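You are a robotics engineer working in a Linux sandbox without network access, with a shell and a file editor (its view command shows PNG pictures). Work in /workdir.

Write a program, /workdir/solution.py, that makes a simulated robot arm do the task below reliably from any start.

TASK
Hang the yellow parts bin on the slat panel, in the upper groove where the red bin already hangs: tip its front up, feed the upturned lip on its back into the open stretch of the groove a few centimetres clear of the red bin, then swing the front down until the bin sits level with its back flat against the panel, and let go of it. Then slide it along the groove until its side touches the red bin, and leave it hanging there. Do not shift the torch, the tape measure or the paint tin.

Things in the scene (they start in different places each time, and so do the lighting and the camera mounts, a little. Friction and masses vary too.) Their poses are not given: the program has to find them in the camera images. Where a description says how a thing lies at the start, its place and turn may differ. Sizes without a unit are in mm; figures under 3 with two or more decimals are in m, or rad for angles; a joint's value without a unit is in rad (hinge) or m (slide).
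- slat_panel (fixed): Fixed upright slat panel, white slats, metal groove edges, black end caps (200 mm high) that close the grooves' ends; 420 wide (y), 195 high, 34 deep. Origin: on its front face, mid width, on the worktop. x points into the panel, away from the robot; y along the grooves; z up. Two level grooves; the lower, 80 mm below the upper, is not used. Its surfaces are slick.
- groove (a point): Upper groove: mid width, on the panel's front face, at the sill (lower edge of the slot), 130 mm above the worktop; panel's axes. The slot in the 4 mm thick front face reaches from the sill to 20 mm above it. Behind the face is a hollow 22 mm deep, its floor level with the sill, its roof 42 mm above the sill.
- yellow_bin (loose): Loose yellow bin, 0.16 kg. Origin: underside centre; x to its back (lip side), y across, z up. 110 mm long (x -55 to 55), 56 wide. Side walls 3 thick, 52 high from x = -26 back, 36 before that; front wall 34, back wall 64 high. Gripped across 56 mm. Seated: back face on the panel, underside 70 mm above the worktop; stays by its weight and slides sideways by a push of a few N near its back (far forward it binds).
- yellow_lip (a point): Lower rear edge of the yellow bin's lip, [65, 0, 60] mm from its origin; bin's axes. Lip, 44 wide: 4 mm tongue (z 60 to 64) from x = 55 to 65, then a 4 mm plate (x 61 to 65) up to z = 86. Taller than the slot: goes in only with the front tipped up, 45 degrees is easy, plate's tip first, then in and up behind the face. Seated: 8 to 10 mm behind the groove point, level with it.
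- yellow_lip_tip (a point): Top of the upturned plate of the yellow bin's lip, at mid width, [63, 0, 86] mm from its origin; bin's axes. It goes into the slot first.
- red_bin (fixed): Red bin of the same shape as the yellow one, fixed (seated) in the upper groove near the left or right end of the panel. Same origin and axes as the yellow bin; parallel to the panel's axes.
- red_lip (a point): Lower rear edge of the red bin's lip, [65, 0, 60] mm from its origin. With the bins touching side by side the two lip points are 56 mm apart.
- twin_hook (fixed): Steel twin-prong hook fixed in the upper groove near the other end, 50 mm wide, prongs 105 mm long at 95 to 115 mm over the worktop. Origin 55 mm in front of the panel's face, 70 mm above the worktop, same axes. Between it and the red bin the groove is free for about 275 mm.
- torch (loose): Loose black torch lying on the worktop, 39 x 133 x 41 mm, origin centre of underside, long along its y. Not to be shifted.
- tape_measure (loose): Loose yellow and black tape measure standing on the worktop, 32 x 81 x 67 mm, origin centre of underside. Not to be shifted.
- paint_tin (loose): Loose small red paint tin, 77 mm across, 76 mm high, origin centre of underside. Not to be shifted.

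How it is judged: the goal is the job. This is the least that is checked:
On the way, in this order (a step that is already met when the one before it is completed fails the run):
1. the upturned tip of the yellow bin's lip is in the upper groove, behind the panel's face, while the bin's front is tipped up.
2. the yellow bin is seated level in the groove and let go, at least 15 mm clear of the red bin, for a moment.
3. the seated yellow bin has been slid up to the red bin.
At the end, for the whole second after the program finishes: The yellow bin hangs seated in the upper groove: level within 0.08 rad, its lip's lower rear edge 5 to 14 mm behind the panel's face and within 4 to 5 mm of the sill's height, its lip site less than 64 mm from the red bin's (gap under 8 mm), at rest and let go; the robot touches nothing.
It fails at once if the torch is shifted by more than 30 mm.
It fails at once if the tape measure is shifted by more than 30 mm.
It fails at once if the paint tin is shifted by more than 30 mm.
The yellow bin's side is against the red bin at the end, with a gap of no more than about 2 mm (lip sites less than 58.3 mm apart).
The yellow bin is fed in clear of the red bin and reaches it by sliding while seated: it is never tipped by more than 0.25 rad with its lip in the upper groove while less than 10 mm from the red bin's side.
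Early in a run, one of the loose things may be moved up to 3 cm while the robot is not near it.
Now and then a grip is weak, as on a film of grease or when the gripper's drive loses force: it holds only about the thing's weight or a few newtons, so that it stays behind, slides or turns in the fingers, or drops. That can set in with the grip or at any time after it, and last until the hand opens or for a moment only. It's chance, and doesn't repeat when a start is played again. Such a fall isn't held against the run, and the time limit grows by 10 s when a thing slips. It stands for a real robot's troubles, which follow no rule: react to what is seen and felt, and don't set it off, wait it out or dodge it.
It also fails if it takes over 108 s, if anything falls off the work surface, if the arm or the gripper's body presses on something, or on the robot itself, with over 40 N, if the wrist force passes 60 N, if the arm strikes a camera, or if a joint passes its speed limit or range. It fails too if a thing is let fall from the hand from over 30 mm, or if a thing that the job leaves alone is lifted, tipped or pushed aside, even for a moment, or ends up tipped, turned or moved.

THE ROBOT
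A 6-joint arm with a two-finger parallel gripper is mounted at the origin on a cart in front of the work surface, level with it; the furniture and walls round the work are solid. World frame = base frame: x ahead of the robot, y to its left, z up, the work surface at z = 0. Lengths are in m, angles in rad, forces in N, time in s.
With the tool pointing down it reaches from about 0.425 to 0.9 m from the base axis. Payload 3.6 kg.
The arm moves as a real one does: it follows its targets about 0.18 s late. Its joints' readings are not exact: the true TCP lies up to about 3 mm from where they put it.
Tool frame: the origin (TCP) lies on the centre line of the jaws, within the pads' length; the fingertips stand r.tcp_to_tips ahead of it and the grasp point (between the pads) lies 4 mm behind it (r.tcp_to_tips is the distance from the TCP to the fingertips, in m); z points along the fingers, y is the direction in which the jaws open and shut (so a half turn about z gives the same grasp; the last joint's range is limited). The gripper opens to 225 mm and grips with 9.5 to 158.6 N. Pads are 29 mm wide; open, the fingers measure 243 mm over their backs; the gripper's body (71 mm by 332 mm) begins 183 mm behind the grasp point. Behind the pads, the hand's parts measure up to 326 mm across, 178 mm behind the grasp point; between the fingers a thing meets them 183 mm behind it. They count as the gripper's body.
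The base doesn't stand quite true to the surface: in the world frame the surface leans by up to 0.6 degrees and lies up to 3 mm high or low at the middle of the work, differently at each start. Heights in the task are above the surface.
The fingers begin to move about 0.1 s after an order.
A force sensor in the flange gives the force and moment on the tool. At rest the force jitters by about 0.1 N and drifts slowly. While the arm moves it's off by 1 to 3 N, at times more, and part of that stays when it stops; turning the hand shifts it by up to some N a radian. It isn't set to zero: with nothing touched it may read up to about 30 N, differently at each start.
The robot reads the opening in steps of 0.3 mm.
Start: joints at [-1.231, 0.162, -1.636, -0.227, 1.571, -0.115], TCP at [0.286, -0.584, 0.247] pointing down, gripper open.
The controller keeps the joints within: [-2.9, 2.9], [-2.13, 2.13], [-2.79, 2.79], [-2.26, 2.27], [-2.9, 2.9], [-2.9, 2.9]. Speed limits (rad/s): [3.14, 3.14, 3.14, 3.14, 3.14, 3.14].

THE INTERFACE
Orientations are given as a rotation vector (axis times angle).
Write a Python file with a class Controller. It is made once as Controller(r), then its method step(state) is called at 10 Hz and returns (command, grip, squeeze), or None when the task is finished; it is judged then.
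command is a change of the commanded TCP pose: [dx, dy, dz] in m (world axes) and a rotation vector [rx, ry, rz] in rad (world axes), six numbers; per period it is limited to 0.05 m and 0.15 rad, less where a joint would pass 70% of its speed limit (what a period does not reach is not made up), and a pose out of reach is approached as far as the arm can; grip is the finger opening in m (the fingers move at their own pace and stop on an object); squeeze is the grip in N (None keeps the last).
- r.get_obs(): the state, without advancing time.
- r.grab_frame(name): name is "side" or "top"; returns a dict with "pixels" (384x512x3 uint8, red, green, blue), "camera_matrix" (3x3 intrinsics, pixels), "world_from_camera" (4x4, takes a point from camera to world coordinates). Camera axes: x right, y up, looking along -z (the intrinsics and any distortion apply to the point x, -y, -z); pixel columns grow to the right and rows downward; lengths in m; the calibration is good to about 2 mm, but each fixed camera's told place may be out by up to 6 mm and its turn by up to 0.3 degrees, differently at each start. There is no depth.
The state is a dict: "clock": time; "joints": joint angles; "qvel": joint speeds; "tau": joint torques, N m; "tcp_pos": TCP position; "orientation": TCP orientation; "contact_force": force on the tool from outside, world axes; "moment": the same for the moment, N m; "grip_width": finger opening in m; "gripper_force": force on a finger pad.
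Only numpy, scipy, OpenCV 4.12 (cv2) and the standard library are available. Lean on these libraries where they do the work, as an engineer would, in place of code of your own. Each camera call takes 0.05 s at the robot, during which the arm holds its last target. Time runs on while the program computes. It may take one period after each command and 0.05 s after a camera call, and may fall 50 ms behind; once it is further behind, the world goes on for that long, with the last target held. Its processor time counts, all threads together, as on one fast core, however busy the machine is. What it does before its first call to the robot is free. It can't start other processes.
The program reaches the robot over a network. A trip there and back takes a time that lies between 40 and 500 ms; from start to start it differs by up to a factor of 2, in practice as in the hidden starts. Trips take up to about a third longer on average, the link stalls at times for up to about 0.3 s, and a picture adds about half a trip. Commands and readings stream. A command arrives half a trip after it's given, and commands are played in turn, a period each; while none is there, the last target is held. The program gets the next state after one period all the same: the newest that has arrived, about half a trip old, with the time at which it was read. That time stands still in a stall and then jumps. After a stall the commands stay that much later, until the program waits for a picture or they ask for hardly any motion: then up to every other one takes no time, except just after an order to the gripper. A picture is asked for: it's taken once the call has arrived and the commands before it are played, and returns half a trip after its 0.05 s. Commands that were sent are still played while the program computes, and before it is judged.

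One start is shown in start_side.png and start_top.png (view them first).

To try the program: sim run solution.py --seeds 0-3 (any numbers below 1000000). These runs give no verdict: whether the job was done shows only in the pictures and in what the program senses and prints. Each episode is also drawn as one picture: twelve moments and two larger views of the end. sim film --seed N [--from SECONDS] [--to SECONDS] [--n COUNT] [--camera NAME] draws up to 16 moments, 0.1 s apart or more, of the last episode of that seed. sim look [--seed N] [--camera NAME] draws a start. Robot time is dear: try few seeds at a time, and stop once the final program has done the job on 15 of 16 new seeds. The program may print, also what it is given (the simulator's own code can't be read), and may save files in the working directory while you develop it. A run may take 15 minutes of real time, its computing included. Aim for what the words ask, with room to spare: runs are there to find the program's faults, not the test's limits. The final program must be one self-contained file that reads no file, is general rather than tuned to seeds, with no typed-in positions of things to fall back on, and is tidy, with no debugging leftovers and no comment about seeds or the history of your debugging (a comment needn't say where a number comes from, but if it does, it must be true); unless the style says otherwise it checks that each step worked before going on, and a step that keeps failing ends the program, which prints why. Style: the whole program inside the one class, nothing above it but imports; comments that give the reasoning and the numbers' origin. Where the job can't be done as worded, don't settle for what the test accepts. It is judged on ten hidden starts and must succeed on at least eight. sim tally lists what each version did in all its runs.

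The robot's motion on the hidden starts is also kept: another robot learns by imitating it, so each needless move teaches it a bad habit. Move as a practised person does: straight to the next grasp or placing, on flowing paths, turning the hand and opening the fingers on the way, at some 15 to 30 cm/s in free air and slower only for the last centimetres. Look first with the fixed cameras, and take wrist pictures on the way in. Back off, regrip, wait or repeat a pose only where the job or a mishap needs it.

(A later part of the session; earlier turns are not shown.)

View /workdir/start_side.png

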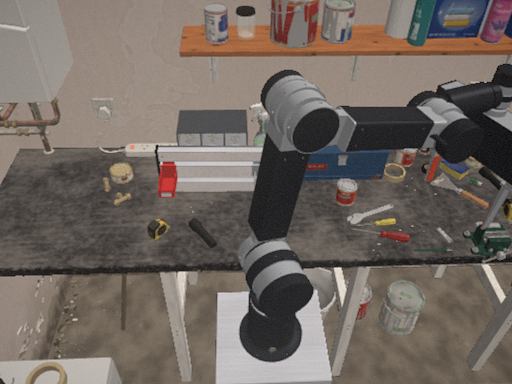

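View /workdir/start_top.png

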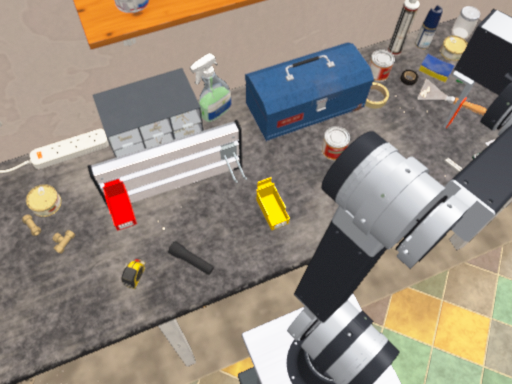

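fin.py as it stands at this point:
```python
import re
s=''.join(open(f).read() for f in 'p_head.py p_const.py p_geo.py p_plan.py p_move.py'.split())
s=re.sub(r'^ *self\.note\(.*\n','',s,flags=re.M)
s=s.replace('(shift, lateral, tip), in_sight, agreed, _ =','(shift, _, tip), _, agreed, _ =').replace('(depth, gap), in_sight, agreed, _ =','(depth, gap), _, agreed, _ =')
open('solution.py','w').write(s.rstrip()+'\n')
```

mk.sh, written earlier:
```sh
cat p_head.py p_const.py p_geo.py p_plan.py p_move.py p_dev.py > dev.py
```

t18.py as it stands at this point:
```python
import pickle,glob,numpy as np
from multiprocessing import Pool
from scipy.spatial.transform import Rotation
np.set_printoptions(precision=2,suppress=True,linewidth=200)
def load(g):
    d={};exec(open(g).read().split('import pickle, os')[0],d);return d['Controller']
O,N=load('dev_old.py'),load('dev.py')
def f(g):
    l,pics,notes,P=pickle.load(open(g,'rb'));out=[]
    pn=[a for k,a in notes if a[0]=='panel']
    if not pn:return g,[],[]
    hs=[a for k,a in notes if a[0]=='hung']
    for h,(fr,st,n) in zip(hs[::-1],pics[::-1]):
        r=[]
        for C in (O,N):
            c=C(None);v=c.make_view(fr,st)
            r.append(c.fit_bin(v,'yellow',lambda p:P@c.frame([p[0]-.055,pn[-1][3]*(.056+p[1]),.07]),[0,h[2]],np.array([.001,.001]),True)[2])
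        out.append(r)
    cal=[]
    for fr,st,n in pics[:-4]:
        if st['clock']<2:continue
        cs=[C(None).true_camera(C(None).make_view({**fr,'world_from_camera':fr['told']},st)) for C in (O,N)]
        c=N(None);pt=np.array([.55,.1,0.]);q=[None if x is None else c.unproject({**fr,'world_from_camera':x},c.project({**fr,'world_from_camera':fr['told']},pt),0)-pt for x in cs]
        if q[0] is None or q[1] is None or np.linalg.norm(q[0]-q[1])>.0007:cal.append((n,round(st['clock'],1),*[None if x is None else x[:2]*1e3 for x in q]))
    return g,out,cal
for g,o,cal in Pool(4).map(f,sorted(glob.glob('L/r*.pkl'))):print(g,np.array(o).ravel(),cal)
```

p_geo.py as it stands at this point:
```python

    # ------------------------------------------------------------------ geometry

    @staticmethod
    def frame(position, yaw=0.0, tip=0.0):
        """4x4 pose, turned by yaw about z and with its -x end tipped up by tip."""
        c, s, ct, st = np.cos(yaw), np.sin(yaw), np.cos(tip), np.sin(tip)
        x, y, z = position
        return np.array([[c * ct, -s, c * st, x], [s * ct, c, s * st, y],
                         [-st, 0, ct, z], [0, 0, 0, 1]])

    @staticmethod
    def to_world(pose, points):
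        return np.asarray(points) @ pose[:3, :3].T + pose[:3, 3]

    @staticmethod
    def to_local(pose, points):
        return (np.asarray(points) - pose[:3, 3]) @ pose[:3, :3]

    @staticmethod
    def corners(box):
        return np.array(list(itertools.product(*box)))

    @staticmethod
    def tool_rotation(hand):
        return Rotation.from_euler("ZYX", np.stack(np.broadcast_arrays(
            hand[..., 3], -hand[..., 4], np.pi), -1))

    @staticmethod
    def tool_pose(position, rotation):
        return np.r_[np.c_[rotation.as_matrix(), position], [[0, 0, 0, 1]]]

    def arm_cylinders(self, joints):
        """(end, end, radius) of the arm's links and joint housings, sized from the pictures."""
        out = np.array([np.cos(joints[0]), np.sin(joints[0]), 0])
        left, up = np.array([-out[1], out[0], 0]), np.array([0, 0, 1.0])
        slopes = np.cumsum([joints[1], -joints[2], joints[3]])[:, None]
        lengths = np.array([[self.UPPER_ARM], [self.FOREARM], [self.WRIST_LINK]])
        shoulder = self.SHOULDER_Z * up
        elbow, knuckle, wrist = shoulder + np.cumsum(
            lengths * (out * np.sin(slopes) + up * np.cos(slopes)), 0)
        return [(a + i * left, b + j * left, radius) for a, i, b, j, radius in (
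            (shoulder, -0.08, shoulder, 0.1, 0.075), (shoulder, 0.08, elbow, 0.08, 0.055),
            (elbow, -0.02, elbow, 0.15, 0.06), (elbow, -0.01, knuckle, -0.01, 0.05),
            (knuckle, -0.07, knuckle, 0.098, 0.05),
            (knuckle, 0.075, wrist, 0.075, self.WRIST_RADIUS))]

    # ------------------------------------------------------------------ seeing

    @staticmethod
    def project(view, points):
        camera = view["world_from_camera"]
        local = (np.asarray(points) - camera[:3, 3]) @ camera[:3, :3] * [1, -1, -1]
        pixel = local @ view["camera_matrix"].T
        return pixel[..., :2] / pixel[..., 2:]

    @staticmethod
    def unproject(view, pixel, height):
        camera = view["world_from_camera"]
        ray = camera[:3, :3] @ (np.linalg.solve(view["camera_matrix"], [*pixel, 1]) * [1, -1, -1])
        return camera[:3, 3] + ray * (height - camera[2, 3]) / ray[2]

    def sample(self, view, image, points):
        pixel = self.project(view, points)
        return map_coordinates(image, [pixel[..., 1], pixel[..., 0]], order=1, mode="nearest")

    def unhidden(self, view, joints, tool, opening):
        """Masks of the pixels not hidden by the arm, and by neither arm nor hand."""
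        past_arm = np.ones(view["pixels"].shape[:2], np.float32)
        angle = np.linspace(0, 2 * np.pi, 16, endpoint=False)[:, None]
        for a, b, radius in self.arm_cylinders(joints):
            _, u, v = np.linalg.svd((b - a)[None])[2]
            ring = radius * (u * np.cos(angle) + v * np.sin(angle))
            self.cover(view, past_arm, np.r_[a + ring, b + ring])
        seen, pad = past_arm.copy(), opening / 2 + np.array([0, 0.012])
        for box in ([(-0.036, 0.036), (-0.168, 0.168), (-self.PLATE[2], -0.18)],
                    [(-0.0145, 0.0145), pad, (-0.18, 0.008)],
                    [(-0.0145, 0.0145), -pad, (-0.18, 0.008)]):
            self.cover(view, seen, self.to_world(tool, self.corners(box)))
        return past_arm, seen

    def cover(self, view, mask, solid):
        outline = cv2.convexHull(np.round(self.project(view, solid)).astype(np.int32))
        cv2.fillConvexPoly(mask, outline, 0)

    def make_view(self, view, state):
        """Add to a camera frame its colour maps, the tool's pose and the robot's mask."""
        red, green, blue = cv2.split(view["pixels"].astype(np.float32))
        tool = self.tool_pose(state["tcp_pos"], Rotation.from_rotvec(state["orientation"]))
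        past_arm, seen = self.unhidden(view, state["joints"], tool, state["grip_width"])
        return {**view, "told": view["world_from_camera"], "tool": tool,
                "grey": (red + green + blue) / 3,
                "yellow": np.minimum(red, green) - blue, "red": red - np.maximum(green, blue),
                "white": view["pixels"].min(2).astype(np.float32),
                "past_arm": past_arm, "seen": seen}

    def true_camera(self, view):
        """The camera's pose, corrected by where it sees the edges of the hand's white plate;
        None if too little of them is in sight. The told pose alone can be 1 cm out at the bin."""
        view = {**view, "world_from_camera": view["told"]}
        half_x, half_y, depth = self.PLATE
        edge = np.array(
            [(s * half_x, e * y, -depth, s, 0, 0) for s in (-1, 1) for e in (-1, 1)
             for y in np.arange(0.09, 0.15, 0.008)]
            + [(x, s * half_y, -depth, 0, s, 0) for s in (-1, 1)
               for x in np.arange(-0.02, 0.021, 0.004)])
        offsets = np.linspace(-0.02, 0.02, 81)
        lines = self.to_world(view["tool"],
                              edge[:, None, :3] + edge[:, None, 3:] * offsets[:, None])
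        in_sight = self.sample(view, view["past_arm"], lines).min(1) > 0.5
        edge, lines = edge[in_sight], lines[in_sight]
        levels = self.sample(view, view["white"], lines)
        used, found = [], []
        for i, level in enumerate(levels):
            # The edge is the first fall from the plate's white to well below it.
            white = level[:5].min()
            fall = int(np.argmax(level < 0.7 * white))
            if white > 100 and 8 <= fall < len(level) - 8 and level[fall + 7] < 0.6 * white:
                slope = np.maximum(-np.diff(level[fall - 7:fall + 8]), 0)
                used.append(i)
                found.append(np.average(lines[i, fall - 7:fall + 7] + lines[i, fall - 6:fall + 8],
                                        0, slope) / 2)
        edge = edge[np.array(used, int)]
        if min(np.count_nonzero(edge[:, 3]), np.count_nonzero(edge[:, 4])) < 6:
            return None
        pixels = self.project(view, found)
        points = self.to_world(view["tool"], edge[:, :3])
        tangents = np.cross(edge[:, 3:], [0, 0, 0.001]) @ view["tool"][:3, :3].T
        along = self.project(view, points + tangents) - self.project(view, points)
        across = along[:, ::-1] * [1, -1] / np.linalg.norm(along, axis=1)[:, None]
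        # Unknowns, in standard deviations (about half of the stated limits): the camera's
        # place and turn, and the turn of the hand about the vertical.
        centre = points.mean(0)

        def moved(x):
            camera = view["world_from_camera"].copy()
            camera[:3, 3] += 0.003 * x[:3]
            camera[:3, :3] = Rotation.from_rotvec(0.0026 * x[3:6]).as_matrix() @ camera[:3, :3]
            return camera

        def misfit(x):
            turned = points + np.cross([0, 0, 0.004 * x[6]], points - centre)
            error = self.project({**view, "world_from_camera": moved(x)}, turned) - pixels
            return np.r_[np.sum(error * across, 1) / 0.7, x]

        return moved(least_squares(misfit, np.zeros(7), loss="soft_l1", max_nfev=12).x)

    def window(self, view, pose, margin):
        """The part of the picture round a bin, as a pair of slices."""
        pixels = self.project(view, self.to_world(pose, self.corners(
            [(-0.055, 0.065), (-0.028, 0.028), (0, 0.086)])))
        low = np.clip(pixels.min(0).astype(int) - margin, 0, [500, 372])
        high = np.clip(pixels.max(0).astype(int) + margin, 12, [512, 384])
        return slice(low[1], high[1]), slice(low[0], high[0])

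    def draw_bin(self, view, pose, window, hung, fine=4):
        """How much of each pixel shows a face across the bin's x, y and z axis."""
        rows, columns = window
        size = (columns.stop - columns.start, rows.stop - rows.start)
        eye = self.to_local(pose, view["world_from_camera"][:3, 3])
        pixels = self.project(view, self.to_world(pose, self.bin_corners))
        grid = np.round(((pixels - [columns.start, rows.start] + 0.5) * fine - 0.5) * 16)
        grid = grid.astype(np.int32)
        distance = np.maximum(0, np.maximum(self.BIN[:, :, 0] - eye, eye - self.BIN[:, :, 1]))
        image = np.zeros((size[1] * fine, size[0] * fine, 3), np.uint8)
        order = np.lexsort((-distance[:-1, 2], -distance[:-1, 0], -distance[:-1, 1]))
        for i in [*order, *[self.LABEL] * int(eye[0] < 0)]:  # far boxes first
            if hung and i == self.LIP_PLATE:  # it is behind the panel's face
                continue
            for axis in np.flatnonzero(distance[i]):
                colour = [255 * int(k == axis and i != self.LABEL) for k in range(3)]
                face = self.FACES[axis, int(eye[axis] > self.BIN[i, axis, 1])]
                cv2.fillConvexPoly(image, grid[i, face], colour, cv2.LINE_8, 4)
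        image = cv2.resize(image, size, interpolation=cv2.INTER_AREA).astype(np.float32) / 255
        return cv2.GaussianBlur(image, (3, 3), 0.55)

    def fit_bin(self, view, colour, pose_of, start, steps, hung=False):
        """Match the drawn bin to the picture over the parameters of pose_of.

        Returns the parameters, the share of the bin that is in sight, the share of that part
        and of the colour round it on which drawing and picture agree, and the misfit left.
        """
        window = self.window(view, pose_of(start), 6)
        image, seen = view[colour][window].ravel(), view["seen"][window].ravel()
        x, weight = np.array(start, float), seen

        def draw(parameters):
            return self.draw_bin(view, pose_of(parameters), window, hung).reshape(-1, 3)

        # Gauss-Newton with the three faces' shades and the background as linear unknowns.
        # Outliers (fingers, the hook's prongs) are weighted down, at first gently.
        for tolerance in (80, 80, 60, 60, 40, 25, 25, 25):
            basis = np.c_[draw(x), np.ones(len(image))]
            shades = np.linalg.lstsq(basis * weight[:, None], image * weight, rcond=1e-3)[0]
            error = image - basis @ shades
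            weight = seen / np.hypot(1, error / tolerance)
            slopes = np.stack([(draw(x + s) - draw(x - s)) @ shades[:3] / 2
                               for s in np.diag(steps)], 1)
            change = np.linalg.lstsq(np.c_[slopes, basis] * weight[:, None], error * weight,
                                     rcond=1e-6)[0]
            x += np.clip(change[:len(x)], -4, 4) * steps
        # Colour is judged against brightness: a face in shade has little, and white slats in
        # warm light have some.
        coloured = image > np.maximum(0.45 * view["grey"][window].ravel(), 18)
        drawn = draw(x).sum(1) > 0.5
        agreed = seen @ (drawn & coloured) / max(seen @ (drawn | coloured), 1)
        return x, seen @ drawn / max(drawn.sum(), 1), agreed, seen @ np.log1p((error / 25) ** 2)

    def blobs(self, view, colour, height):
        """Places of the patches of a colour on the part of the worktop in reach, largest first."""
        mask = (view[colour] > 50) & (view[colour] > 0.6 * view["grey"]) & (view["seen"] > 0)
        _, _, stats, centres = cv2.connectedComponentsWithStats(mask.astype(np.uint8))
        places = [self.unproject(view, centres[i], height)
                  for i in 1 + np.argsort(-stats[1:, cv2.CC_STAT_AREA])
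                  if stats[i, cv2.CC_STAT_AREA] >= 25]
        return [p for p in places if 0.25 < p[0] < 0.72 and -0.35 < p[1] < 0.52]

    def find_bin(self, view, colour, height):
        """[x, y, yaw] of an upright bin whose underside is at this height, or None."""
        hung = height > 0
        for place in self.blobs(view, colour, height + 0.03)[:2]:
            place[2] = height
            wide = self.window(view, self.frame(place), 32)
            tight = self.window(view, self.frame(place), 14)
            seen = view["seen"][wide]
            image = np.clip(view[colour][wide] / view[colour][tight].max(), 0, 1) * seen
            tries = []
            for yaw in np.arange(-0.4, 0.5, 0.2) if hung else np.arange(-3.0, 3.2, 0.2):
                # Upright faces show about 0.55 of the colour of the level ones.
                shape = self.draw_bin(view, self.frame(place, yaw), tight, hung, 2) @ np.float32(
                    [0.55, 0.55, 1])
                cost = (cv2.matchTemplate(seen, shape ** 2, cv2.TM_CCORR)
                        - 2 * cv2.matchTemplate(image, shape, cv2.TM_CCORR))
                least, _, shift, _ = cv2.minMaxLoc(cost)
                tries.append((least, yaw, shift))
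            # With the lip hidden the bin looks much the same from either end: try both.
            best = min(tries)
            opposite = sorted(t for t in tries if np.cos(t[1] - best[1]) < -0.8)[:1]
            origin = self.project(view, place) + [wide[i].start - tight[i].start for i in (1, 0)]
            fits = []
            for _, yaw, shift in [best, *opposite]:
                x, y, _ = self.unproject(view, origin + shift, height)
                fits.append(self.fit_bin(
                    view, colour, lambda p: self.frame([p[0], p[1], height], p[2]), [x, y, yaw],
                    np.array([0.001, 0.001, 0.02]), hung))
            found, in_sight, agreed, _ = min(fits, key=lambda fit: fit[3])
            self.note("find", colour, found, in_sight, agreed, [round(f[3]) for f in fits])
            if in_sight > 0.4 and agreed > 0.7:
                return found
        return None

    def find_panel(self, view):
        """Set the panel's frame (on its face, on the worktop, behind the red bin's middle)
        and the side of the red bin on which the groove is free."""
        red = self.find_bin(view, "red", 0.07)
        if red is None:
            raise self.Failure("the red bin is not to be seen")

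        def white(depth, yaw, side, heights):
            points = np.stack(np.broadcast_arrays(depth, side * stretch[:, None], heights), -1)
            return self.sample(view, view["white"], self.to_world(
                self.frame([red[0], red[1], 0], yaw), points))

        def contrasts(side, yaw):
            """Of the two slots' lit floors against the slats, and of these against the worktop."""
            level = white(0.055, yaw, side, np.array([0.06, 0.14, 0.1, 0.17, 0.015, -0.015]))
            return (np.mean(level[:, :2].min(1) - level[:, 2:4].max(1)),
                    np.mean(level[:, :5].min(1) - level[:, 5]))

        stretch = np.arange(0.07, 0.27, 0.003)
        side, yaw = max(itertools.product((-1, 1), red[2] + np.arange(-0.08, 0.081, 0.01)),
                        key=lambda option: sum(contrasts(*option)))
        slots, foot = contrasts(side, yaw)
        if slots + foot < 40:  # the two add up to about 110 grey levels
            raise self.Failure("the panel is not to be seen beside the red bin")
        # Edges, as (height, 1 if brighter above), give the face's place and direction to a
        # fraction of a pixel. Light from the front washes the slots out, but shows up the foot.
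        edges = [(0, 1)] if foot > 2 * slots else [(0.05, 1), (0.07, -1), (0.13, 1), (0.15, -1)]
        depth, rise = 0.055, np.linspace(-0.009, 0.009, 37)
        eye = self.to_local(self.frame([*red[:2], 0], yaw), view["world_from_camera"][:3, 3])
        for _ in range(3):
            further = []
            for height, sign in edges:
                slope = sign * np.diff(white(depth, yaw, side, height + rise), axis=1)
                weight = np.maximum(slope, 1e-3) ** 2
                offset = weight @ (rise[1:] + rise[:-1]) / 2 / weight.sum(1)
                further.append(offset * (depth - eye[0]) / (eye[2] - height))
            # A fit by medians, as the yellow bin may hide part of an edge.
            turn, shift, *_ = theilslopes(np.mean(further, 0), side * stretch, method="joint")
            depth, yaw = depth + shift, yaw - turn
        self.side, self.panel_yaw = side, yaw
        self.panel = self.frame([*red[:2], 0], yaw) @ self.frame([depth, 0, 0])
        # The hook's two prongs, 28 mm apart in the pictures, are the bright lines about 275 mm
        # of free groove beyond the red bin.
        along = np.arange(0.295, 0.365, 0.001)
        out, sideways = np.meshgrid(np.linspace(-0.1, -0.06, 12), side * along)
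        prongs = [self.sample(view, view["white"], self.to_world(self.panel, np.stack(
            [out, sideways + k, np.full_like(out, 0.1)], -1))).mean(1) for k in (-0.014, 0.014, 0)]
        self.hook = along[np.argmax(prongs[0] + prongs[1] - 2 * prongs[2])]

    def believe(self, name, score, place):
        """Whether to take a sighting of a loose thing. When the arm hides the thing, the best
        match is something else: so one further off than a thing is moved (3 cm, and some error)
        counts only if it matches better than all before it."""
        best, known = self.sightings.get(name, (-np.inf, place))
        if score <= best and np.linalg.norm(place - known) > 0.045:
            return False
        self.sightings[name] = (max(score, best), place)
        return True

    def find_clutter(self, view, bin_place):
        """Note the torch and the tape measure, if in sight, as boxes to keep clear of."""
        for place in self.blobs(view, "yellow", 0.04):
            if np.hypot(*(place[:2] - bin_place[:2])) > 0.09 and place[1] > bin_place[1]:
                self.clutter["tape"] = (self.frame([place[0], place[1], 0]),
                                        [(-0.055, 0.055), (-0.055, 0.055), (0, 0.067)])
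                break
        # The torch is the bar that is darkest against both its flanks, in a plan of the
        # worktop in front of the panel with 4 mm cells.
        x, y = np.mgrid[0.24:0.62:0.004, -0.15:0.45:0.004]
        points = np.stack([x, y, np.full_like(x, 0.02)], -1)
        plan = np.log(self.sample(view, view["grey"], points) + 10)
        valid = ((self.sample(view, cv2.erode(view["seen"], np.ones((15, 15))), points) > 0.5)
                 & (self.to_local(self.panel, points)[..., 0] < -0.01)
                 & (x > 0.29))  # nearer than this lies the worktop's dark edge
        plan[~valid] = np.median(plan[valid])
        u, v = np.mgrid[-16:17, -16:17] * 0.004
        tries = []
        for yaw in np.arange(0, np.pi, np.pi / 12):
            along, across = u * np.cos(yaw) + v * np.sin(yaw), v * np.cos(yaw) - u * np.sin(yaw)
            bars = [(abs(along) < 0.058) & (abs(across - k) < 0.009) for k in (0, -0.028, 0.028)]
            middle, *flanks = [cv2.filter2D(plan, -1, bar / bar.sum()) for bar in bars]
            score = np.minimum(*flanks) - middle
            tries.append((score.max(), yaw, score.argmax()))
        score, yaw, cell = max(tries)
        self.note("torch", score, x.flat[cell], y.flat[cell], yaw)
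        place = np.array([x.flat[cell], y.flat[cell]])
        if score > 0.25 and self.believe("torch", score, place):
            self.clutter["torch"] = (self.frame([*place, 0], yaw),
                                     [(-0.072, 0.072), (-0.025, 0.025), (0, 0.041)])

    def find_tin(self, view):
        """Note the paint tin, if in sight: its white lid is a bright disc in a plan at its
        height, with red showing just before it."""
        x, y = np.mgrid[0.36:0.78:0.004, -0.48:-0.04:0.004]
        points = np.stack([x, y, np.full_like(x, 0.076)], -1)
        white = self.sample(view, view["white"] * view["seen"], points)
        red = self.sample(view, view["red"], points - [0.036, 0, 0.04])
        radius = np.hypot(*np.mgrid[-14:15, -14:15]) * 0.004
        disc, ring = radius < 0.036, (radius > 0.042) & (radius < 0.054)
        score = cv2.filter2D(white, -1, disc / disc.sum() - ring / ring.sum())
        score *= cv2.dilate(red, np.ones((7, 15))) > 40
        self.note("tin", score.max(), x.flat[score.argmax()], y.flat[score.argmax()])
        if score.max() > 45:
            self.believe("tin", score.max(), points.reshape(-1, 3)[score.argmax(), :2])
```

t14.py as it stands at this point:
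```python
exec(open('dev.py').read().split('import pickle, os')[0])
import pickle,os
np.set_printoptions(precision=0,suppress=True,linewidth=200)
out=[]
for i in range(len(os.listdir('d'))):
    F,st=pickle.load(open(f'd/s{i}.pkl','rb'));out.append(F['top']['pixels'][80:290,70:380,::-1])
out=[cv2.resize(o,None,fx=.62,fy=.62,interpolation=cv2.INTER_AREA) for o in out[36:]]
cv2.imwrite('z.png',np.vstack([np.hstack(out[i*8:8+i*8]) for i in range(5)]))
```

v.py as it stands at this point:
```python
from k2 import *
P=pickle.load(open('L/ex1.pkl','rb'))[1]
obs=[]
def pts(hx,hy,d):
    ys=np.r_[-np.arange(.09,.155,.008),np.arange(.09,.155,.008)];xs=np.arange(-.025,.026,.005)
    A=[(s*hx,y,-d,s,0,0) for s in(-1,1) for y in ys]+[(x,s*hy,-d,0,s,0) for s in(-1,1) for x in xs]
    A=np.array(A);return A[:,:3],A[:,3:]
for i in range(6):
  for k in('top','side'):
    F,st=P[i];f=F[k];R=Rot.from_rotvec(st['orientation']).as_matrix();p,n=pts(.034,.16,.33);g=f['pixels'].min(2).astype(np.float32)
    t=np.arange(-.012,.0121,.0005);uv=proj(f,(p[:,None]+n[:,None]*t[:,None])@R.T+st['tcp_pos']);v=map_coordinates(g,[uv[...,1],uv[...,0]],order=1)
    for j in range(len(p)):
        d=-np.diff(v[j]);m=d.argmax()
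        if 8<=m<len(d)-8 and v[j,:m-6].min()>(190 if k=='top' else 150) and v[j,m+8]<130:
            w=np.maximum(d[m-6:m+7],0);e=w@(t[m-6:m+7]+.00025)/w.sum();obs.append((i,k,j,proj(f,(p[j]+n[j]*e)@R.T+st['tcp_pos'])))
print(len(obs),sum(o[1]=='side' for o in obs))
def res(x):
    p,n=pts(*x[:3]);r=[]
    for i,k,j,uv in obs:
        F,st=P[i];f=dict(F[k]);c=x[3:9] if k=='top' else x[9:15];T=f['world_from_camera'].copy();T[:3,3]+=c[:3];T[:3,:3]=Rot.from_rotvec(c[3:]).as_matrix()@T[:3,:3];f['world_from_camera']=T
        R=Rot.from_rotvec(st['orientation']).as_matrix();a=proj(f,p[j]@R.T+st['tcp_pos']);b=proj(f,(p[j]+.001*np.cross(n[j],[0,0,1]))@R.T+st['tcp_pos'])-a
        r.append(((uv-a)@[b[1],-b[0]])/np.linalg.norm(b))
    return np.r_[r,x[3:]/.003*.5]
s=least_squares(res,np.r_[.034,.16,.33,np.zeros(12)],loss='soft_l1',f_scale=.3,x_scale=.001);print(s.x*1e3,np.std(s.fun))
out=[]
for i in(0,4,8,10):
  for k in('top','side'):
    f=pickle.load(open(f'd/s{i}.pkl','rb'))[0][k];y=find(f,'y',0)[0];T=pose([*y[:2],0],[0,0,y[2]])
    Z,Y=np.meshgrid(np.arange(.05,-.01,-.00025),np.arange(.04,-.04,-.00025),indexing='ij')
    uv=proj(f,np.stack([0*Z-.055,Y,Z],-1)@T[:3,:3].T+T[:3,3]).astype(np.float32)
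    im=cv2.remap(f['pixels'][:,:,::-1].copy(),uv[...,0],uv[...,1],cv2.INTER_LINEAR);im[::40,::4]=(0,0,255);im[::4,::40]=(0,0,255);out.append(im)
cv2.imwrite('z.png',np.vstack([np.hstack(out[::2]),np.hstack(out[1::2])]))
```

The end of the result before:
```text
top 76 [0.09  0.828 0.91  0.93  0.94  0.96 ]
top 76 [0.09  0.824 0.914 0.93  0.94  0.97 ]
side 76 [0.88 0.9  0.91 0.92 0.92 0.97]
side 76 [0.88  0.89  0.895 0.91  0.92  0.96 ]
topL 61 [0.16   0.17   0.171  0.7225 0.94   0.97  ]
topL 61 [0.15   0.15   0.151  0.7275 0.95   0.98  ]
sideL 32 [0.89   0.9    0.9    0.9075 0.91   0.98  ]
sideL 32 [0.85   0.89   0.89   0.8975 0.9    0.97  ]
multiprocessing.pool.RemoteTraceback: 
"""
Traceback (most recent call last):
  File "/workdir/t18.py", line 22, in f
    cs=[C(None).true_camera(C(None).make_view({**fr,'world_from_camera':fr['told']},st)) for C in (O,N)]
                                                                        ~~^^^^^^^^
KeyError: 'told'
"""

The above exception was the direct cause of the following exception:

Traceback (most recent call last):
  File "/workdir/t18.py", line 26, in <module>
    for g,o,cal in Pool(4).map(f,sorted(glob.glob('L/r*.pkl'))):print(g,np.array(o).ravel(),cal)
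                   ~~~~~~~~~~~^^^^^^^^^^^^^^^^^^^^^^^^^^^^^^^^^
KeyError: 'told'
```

```bash
cd /workdir; sed -i "s/if not pn:return/if not pn or 'told' not in pics[0][0]:return/" t18.py; OMP_NUM_THREADS=1 python3 t18.py
```

```text
L/r0_684.pkl [] []
L/r103_0.pkl [] []
L/r10_693.pkl [] []
L/r11_369.pkl [0.94 0.94 0.92 0.93] []
L/r120_0.pkl [] []
L/r12_693.pkl [0.92 0.93 0.94 0.94] []
L/r13_571.pkl [0.9  0.91 0.92 0.94] []
L/r14_300.pkl [0.94 0.94 0.94 0.94] []
L/r15_982.pkl [0.93 0.95 0.89 0.94 0.61 0.57] []
L/r16_982.pkl [0.93 0.95 0.88 0.94] []
L/r17_369.pkl [0.93 0.93 0.92 0.93 0.68 0.65] []
L/r18_844.pkl [0.9  0.91 0.94 0.94] []
L/r19_982.pkl [0.93 0.95 0.89 0.95] []
L/r1_684.pkl [] []
L/r20_982.pkl [0.93 0.95 0.89 0.94] []
L/r21_982.pkl [0.93 0.95 0.88 0.93] []
L/r22_849.pkl [0.96 0.96 0.94 0.92] []
L/r23_849.pkl [0.96 0.96 0.94 0.91] []
L/r24_1105.pkl [0.94 0.93 0.92 0.91] []
L/r26_318.pkl [] []
L/r27_318.pkl [0.89 0.9  0.92 0.92] []
L/r28_817.pkl [] []
L/r29_469.pkl [0.94 0.96 0.92 0.9 ] []
L/r2_305.pkl [] []
L/r30_817.pkl [0.88 0.94 0.9  0.96] [('side', 4.2, None, array([-12.56,   1.2 ])), ('side', 6.6, None, array([-12.94,   0.36]))]
L/r31_1506.pkl [0.95 0.95 0.92 0.92] []
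L/r32_787.pkl [0.9  0.92 0.93 0.96] [('side', 7.0, None, array([-0.08, -7.33]))]
L/r33_709.pkl [0.89 0.91 0.91 0.94] []
L/r35_1712.pkl [0.69 0.91 0.88 0.93] []
L/r36_2535.pkl [0.87 0.92 0.93 0.95] []
L/r37_219.pkl [0.88 0.9  0.91 0.92] []
L/r3_844.pkl [] []
L/r4_25.pkl [] []
L/r5_571.pkl [] []
L/r6_369.pkl [] []
L/r7_1470.pkl [] []
L/r8_300.pkl [] []
L/r9_982.pkl [] []
```

```bash
cd /workdir; sed -i 's/if white > 100 and/if white > 150 and/' p_geo.py; sh mk.sh; python3 fin.py; python3 -m pyflakes solution.py; awk 'length>100' solution.py; md5sum solution.py; sim run solution.py --seeds 140-147 | grep -v -E "drawn|printed"
```

```text
dab3e393db9c49145fb905d13b459999  solution.py
seed 140: ran (32.42 s, 1.33 s of it while the program computed)
  peaks (forces smoothed over 0.04 s; joint_speed as a share of its limit): {'wrist_N': 18.35, 'joint_speed': 0.43}
    The yellow bin hangs against the red one.
seed 141: ran (31.17 s, 1.44 s of it while the program computed)
  peaks (forces smoothed over 0.04 s; joint_speed as a share of its limit): {'wrist_N': 13.35, 'joint_speed': 0.43}
    The yellow bin hangs against the red one.
seed 142: ran (55.17 s, 1.95 s of it while the program computed)
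  peaks (forces smoothed over 0.04 s; joint_speed as a share of its limit): {'wrist_N': 10.92, 'joint_speed': 0.43}
    The yellow bin hangs against the red one.
seed 143: ran (39.66 s, 2.47 s of it while the program computed)
  peaks (forces smoothed over 0.04 s; joint_speed as a share of its limit): {'wrist_N': 17.02, 'joint_speed': 0.44}
    The yellow bin hangs against the red one.
seed 144: ran (31.86 s, 1.23 s of it while the program computed)
  peaks (forces smoothed over 0.04 s; joint_speed as a share of its limit): {'wrist_N': 12.08, 'joint_speed': 0.43}
    The yellow bin hangs against the red one.
seed 145: ran (31.61 s, 1.24 s of it while the program computed)
  peaks (forces smoothed over 0.04 s; joint_speed as a share of its limit): {'wrist_N': 11.36, 'joint_speed': 0.43}
    The yellow bin hangs against the red one.
seed 146: ran (31.44 s, 1.02 s of it while the program computed)
  peaks (forces smoothed over 0.04 s; joint_speed as a share of its limit): {'wrist_N': 11.41, 'joint_speed': 0.43}
    The yellow bin hangs against the red one.
seed 147: ran (31.7 s, 1.23 s of it while the program computed)
  peaks (forces smoothed over 0.04 s; joint_speed as a share of its limit): {'wrist_N': 17.5, 'joint_speed': 0.43}
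    The yellow bin hangs against the red one.
8 run
```

```bash
cd /workdir; sim run solution.py --seeds 148-155 | grep -v -E "drawn|printed"; cp $(sim film --seed 142 --from 8 --to 48 --n 16 --camera top | awk '{print $2}') z.png; cp $(sim film --seed 143 --from 4 --to 26 --n 16 --camera top | awk '{print $2}') z2.png
```

View /workdir/z.png

View /workdir/z2.png

```text
seed 148: ran (39.7 s, 1.31 s of it while the program computed)
  peaks (forces smoothed over 0.04 s; joint_speed as a share of its limit): {'wrist_N': 17.5, 'joint_speed': 0.43}
    The yellow bin hangs against the red one.
seed 149: ran (30.85 s, 1.36 s of it while the program computed)
  peaks (forces smoothed over 0.04 s; joint_speed as a share of its limit): {'wrist_N': 12.0, 'joint_speed': 0.43}
    The yellow bin hangs against the red one.
seed 150: ran (32.62 s, 1.39 s of it while the program computed)
  peaks (forces smoothed over 0.04 s; joint_speed as a share of its limit): {'wrist_N': 19.5, 'joint_speed': 0.43}
    The yellow bin hangs against the red one.
seed 151: ran (42.48 s, 1.57 s of it while the program computed)
  peaks (forces smoothed over 0.04 s; joint_speed as a share of its limit): {'wrist_N': 19.28, 'joint_speed': 0.43}
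    The yellow bin hangs against the red one.
seed 152: ran (32.76 s, 1.55 s of it while the program computed)
  peaks (forces smoothed over 0.04 s; joint_speed as a share of its limit): {'wrist_N': 18.1, 'joint_speed': 0.44}
    The yellow bin hangs against the red one.
seed 153: ran (38.07 s, 1.38 s of it while the program computed)
  peaks (forces smoothed over 0.04 s; joint_speed as a share of its limit): {'wrist_N': 17.58, 'joint_speed': 0.44}
    The yellow bin hangs against the red one.
seed 154: ran (28.26 s, 1.38 s of it while the program computed)
  peaks (forces smoothed over 0.04 s; joint_speed as a share of its limit): {'wrist_N': 6.9, 'joint_speed': 0.44}
    The yellow bin hangs against the red one.
seed 155: ran (27.85 s, 1.41 s of it while the program computed)
  peaks (forces smoothed over 0.04 s; joint_speed as a share of its limit): {'wrist_N': 7.96, 'joint_speed': 0.36}
    The yellow bin hangs against the red one.
8 run
```

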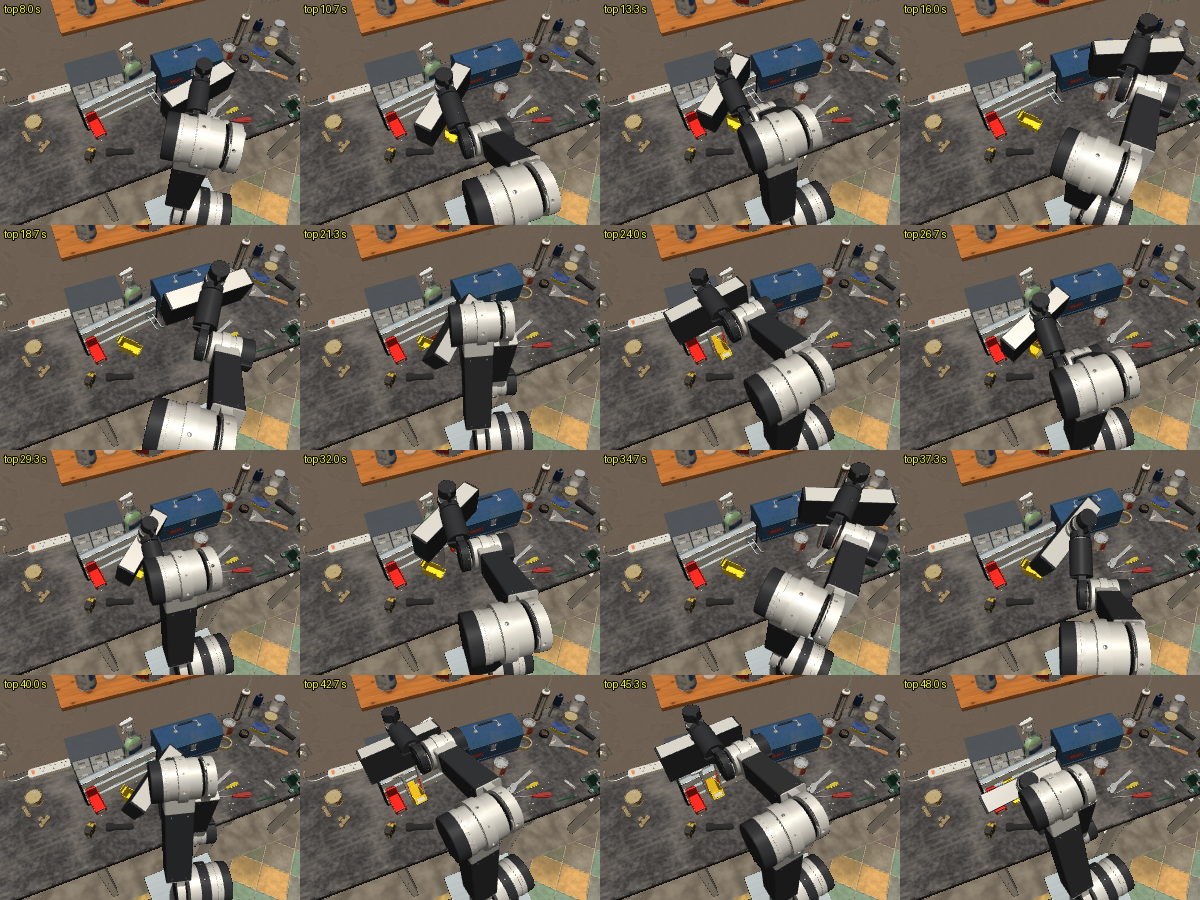

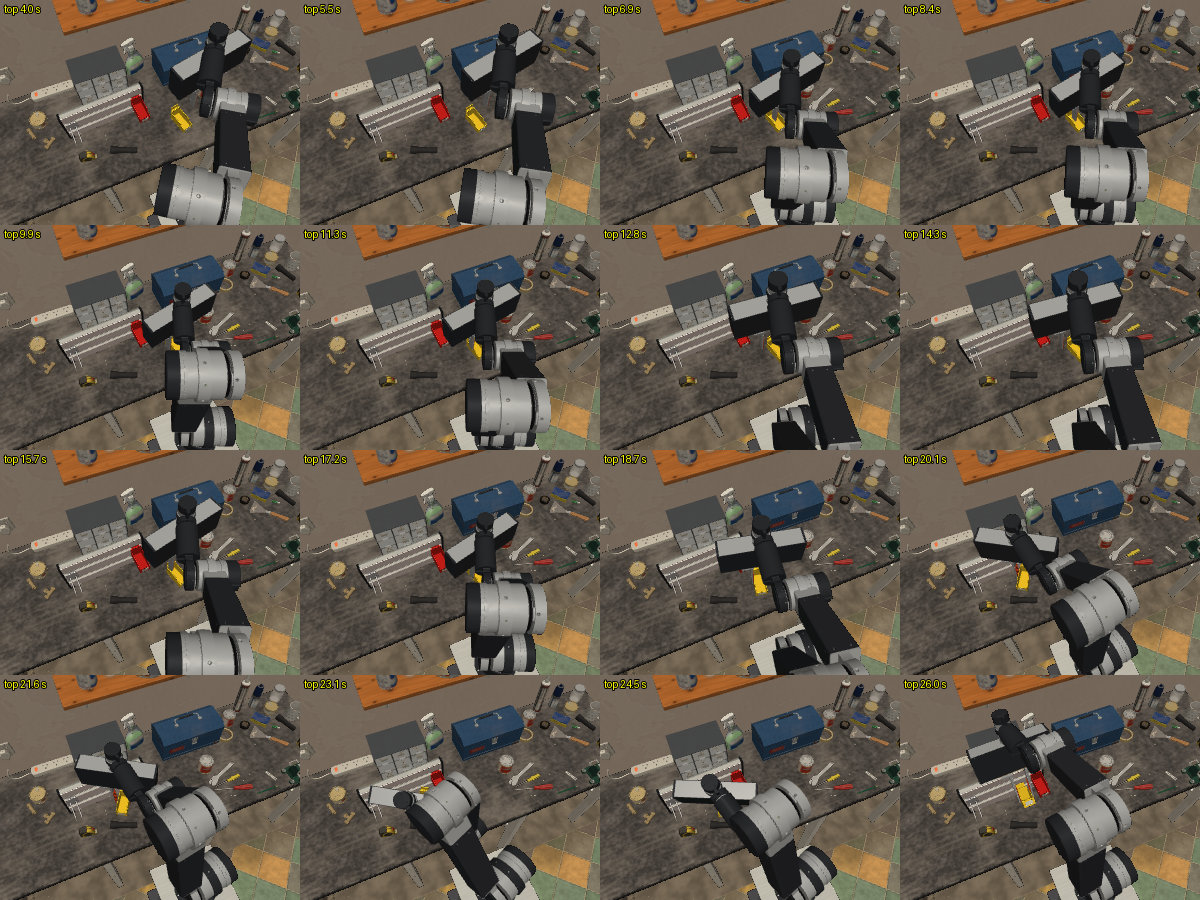

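```bash
cd /workdir; for s in 148 151 153; do cp $(sim film --seed $s --from 7 --to 32 --n 16 --camera top | awk '{print $2}') f$s.png; done; python3 -c "
import cv2,numpy as np
cv2.imwrite('z.png',np.vstack([cv2.resize(cv2.imread(f'f{s}.png'),None,fx=.8,fy=.8,interpolation=cv2.INTER_AREA) for s in (148,151,153)]))"
cat > t19.py <<'E'
exec(open('dev.py').read().split('import pickle, os')[0])
import pickle,time
from multiprocessing import Pool
np.set_printoptions(precision=3,suppress=True,linewidth=200)
def f(i):
    F,st=pickle.load(open(f'd/s{i}.pkl','rb'))
    class R:
        def grab_frame(s,n): return dict(F[n])
        def get_obs(s): return st
    c=Controller(R());c.note=lambda *a:None;y=c.locate_bin();c.hand=c.lookout_for(y);t=time.time()
    P=c.plan_grip(y,False);t=time.time()-t
    if P[1]:return i,'direct'
    b=c.bin_in(P[2][-1],P[0]);pl=np.r_[b[:3,3],P[2][-1][3]];h=c.hand_for(pl,c.UPRIGHT_GRASP);o=[]
    for n in ('top','side'):
        v=c.first_views[n];_,m=c.unhidden(v,c.arm_angles(h[None])[0],c.tool_pose(h[:3],c.tool_rotation(h)),.076)
        w=c.window(v,b,6);d=c.draw_bin(v,b,w,False).sum(2)>.5;o.append(round(float(m[w][d].mean()),2))
    c.hand=h
    return i,o,round(pl[3]-c.panel_yaw,2),round(np.degrees(c.plan_grip(pl[[0,1,3]],True)[1])),round(t,2)
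for r in Pool(4).map(f,range(76)):print(*r)
E
OMP_NUM_THREADS=1 python3 t19.py > b1; sort -k2 b1 | head -30
```

View /workdir/z.png

```text
56 [0.28, 0.0] 0.6 42 0.14
52 [0.3, 0.0] 0.6 42 0.13
30 [0.59, 0.0] 0.0 36 0.43
71 [0.59, 0.27] -0.3 42 0.14
15 [0.62, 0.02] -0.45 45 0.14
44 [0.63, 0.03] -0.6 42 0.13
61 [0.66, 0.03] -0.45 42 0.13
6 [0.66, 0.15] -0.45 45 0.64
65 [0.66, 0.6] -0.45 45 0.14
10 [0.67, 0.0] -0.45 39 0.11
54 [0.67, 0.0] -0.6 39 0.11
4 [0.67, 0.0] -0.6 42 0.12
60 [0.67, 0.0] 0.0 36 0.15
14 [0.67, 0.1] -0.3 39 0.12
75 [0.67, 0.62] -0.45 45 0.48
26 [0.68, 0.08] -0.6 45 0.5
24 [0.68, 0.0] -0.6 42 0.13
22 [0.68, 0.65] -0.45 45 0.28
18 [0.7, 0.56] -0.45 45 0.7
45 [0.71, 0.09] -0.45 39 0.13
50 [0.71, 0.0] -0.6 39 0.19
73 [0.71, 0.13] -0.6 45 0.12
53 [0.71, 0.22] -0.45 39 0.11
19 [0.71, 0.76] -0.3 45 0.57
9 [0.73, 0.07] -0.6 42 0.17
35 [0.73, 0.27] -0.6 45 0.14
5 [0.73, 0.82] -0.15 45 0.55
55 [0.74, 0.0] -0.6 39 0.13
57 [0.74, 0.0] -0.6 39 0.3
48 [0.74, 0.34] -0.6 45 0.14
```

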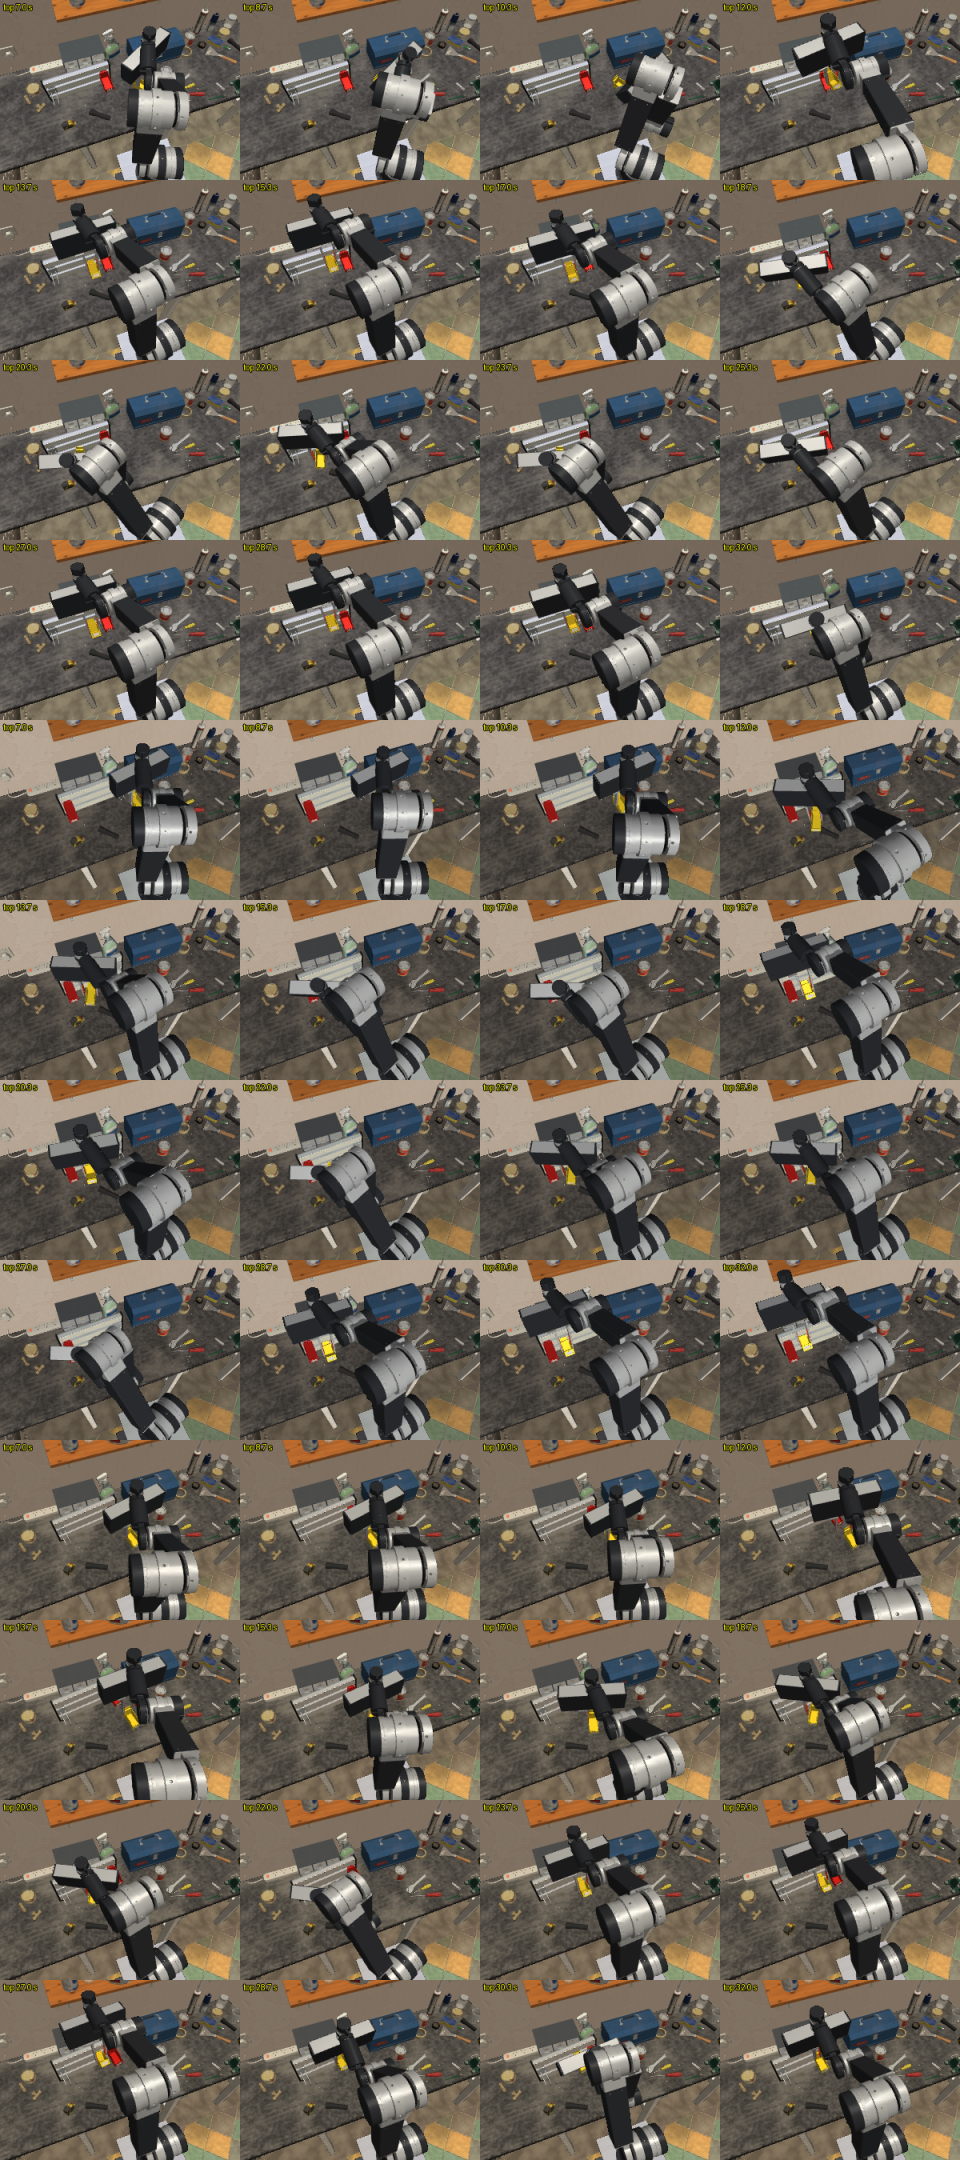

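```bash
cd /workdir; python3 - <<'E'
import cv2,glob,os,numpy as np
o=[]
for s in range(140,156):
    im=cv2.imread(max(glob.glob(f'pics/film_*_{s}.png'),key=os.path.getmtime))[675:,:600]
    b,g,r=[im[...,k].astype(int) for k in range(3)]
    m=((r-np.maximum(g,b)>80)&(g<70)).astype(np.uint8);m[:130]=0;m[:,370:]=0
    n,_,st,c=cv2.connectedComponentsWithStats(m);x,y=c[1+st[1:,4].argmax()].astype(int)
    t=cv2.resize(im[y-50:y+45,x-55:x+55],None,fx=3,fy=3,interpolation=cv2.INTER_CUBIC);cv2.putText(t,str(s),(5,22),0,.7,(0,255,0),2);o.append(t)
cv2.imwrite('z.png',np.vstack([np.hstack(o[i*4:i*4+4]) for i in range(4)]))
E
sim tally | tail -14; md5sum solution.py
```

View /workdir/z.png

```text
versions 1-19: 112 runs
version 20, dev.py: 1 runs, on seeds 36; peak wrist force 10 N, highest fall 0 mm, largest shift of a thing to be left alone 0 mm
version 21, solution.py: 4 runs, on seeds 100-103; peak wrist force 20 N, highest fall 0 mm, largest shift of a thing to be left alone 1 mm
version 22, dev.py: 1 runs, on seeds 103; peak wrist force 24 N, highest fall 0 mm, largest shift of a thing to be left alone 0 mm
version 23, dev.py: 1 runs, on seeds 103; peak wrist force 0 N, highest fall 0 mm, largest shift of a thing to be left alone 0 mm
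version 24, dev.py: 2 runs, on seeds 103,111; peak wrist force 20 N, highest fall 0 mm, largest shift of a thing to be left alone 0 mm
version 25, solution.py: 11 runs, on seeds 104-114; peak wrist force 23 N, highest fall 0 mm, largest shift of a thing to be left alone 1 mm
version 26, dev.py: 5 runs, on seeds 111,205,223,230,238; peak wrist force 26 N, highest fall 1 mm, largest shift of a thing to be left alone 1 mm
version 27, solution.py: 8 runs, on seeds 120-127; peak wrist force 63 N, highest fall 1 mm, largest shift of a thing to be left alone 1 mm
version 28, dev.py: 1 runs, on seeds 120; peak wrist force 63 N, highest fall 0 mm, largest shift of a thing to be left alone 0 mm
version 29, solution.py: 12 runs, on seeds 120,128-138; peak wrist force 22 N, highest fall 12 mm, largest shift of a thing to be left alone 0 mm
version 30, dev.py: 3 runs, on seeds 130,134-135; peak wrist force 25 N, highest fall 1 mm, largest shift of a thing to be left alone 0 mm
version 31, solution.py as it stands: 16 runs, on seeds 140-155; peak wrist force 20 N, highest fall 5 mm, largest shift of a thing to be left alone 1 mm
dab3e393db9c49145fb905d13b459999  solution.py
```

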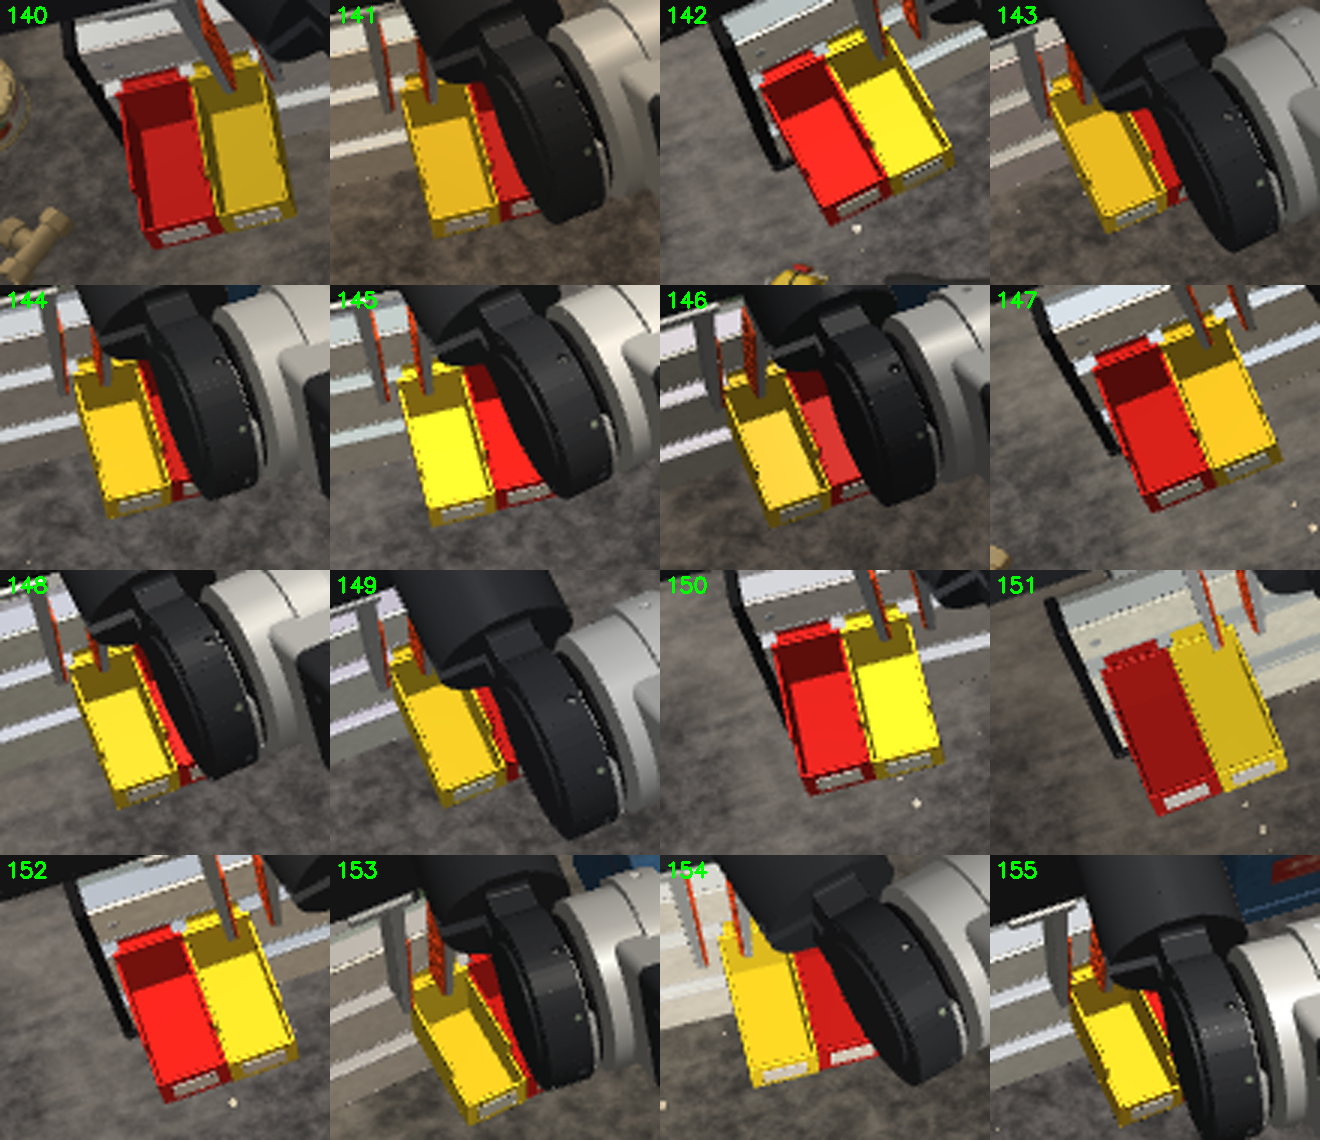

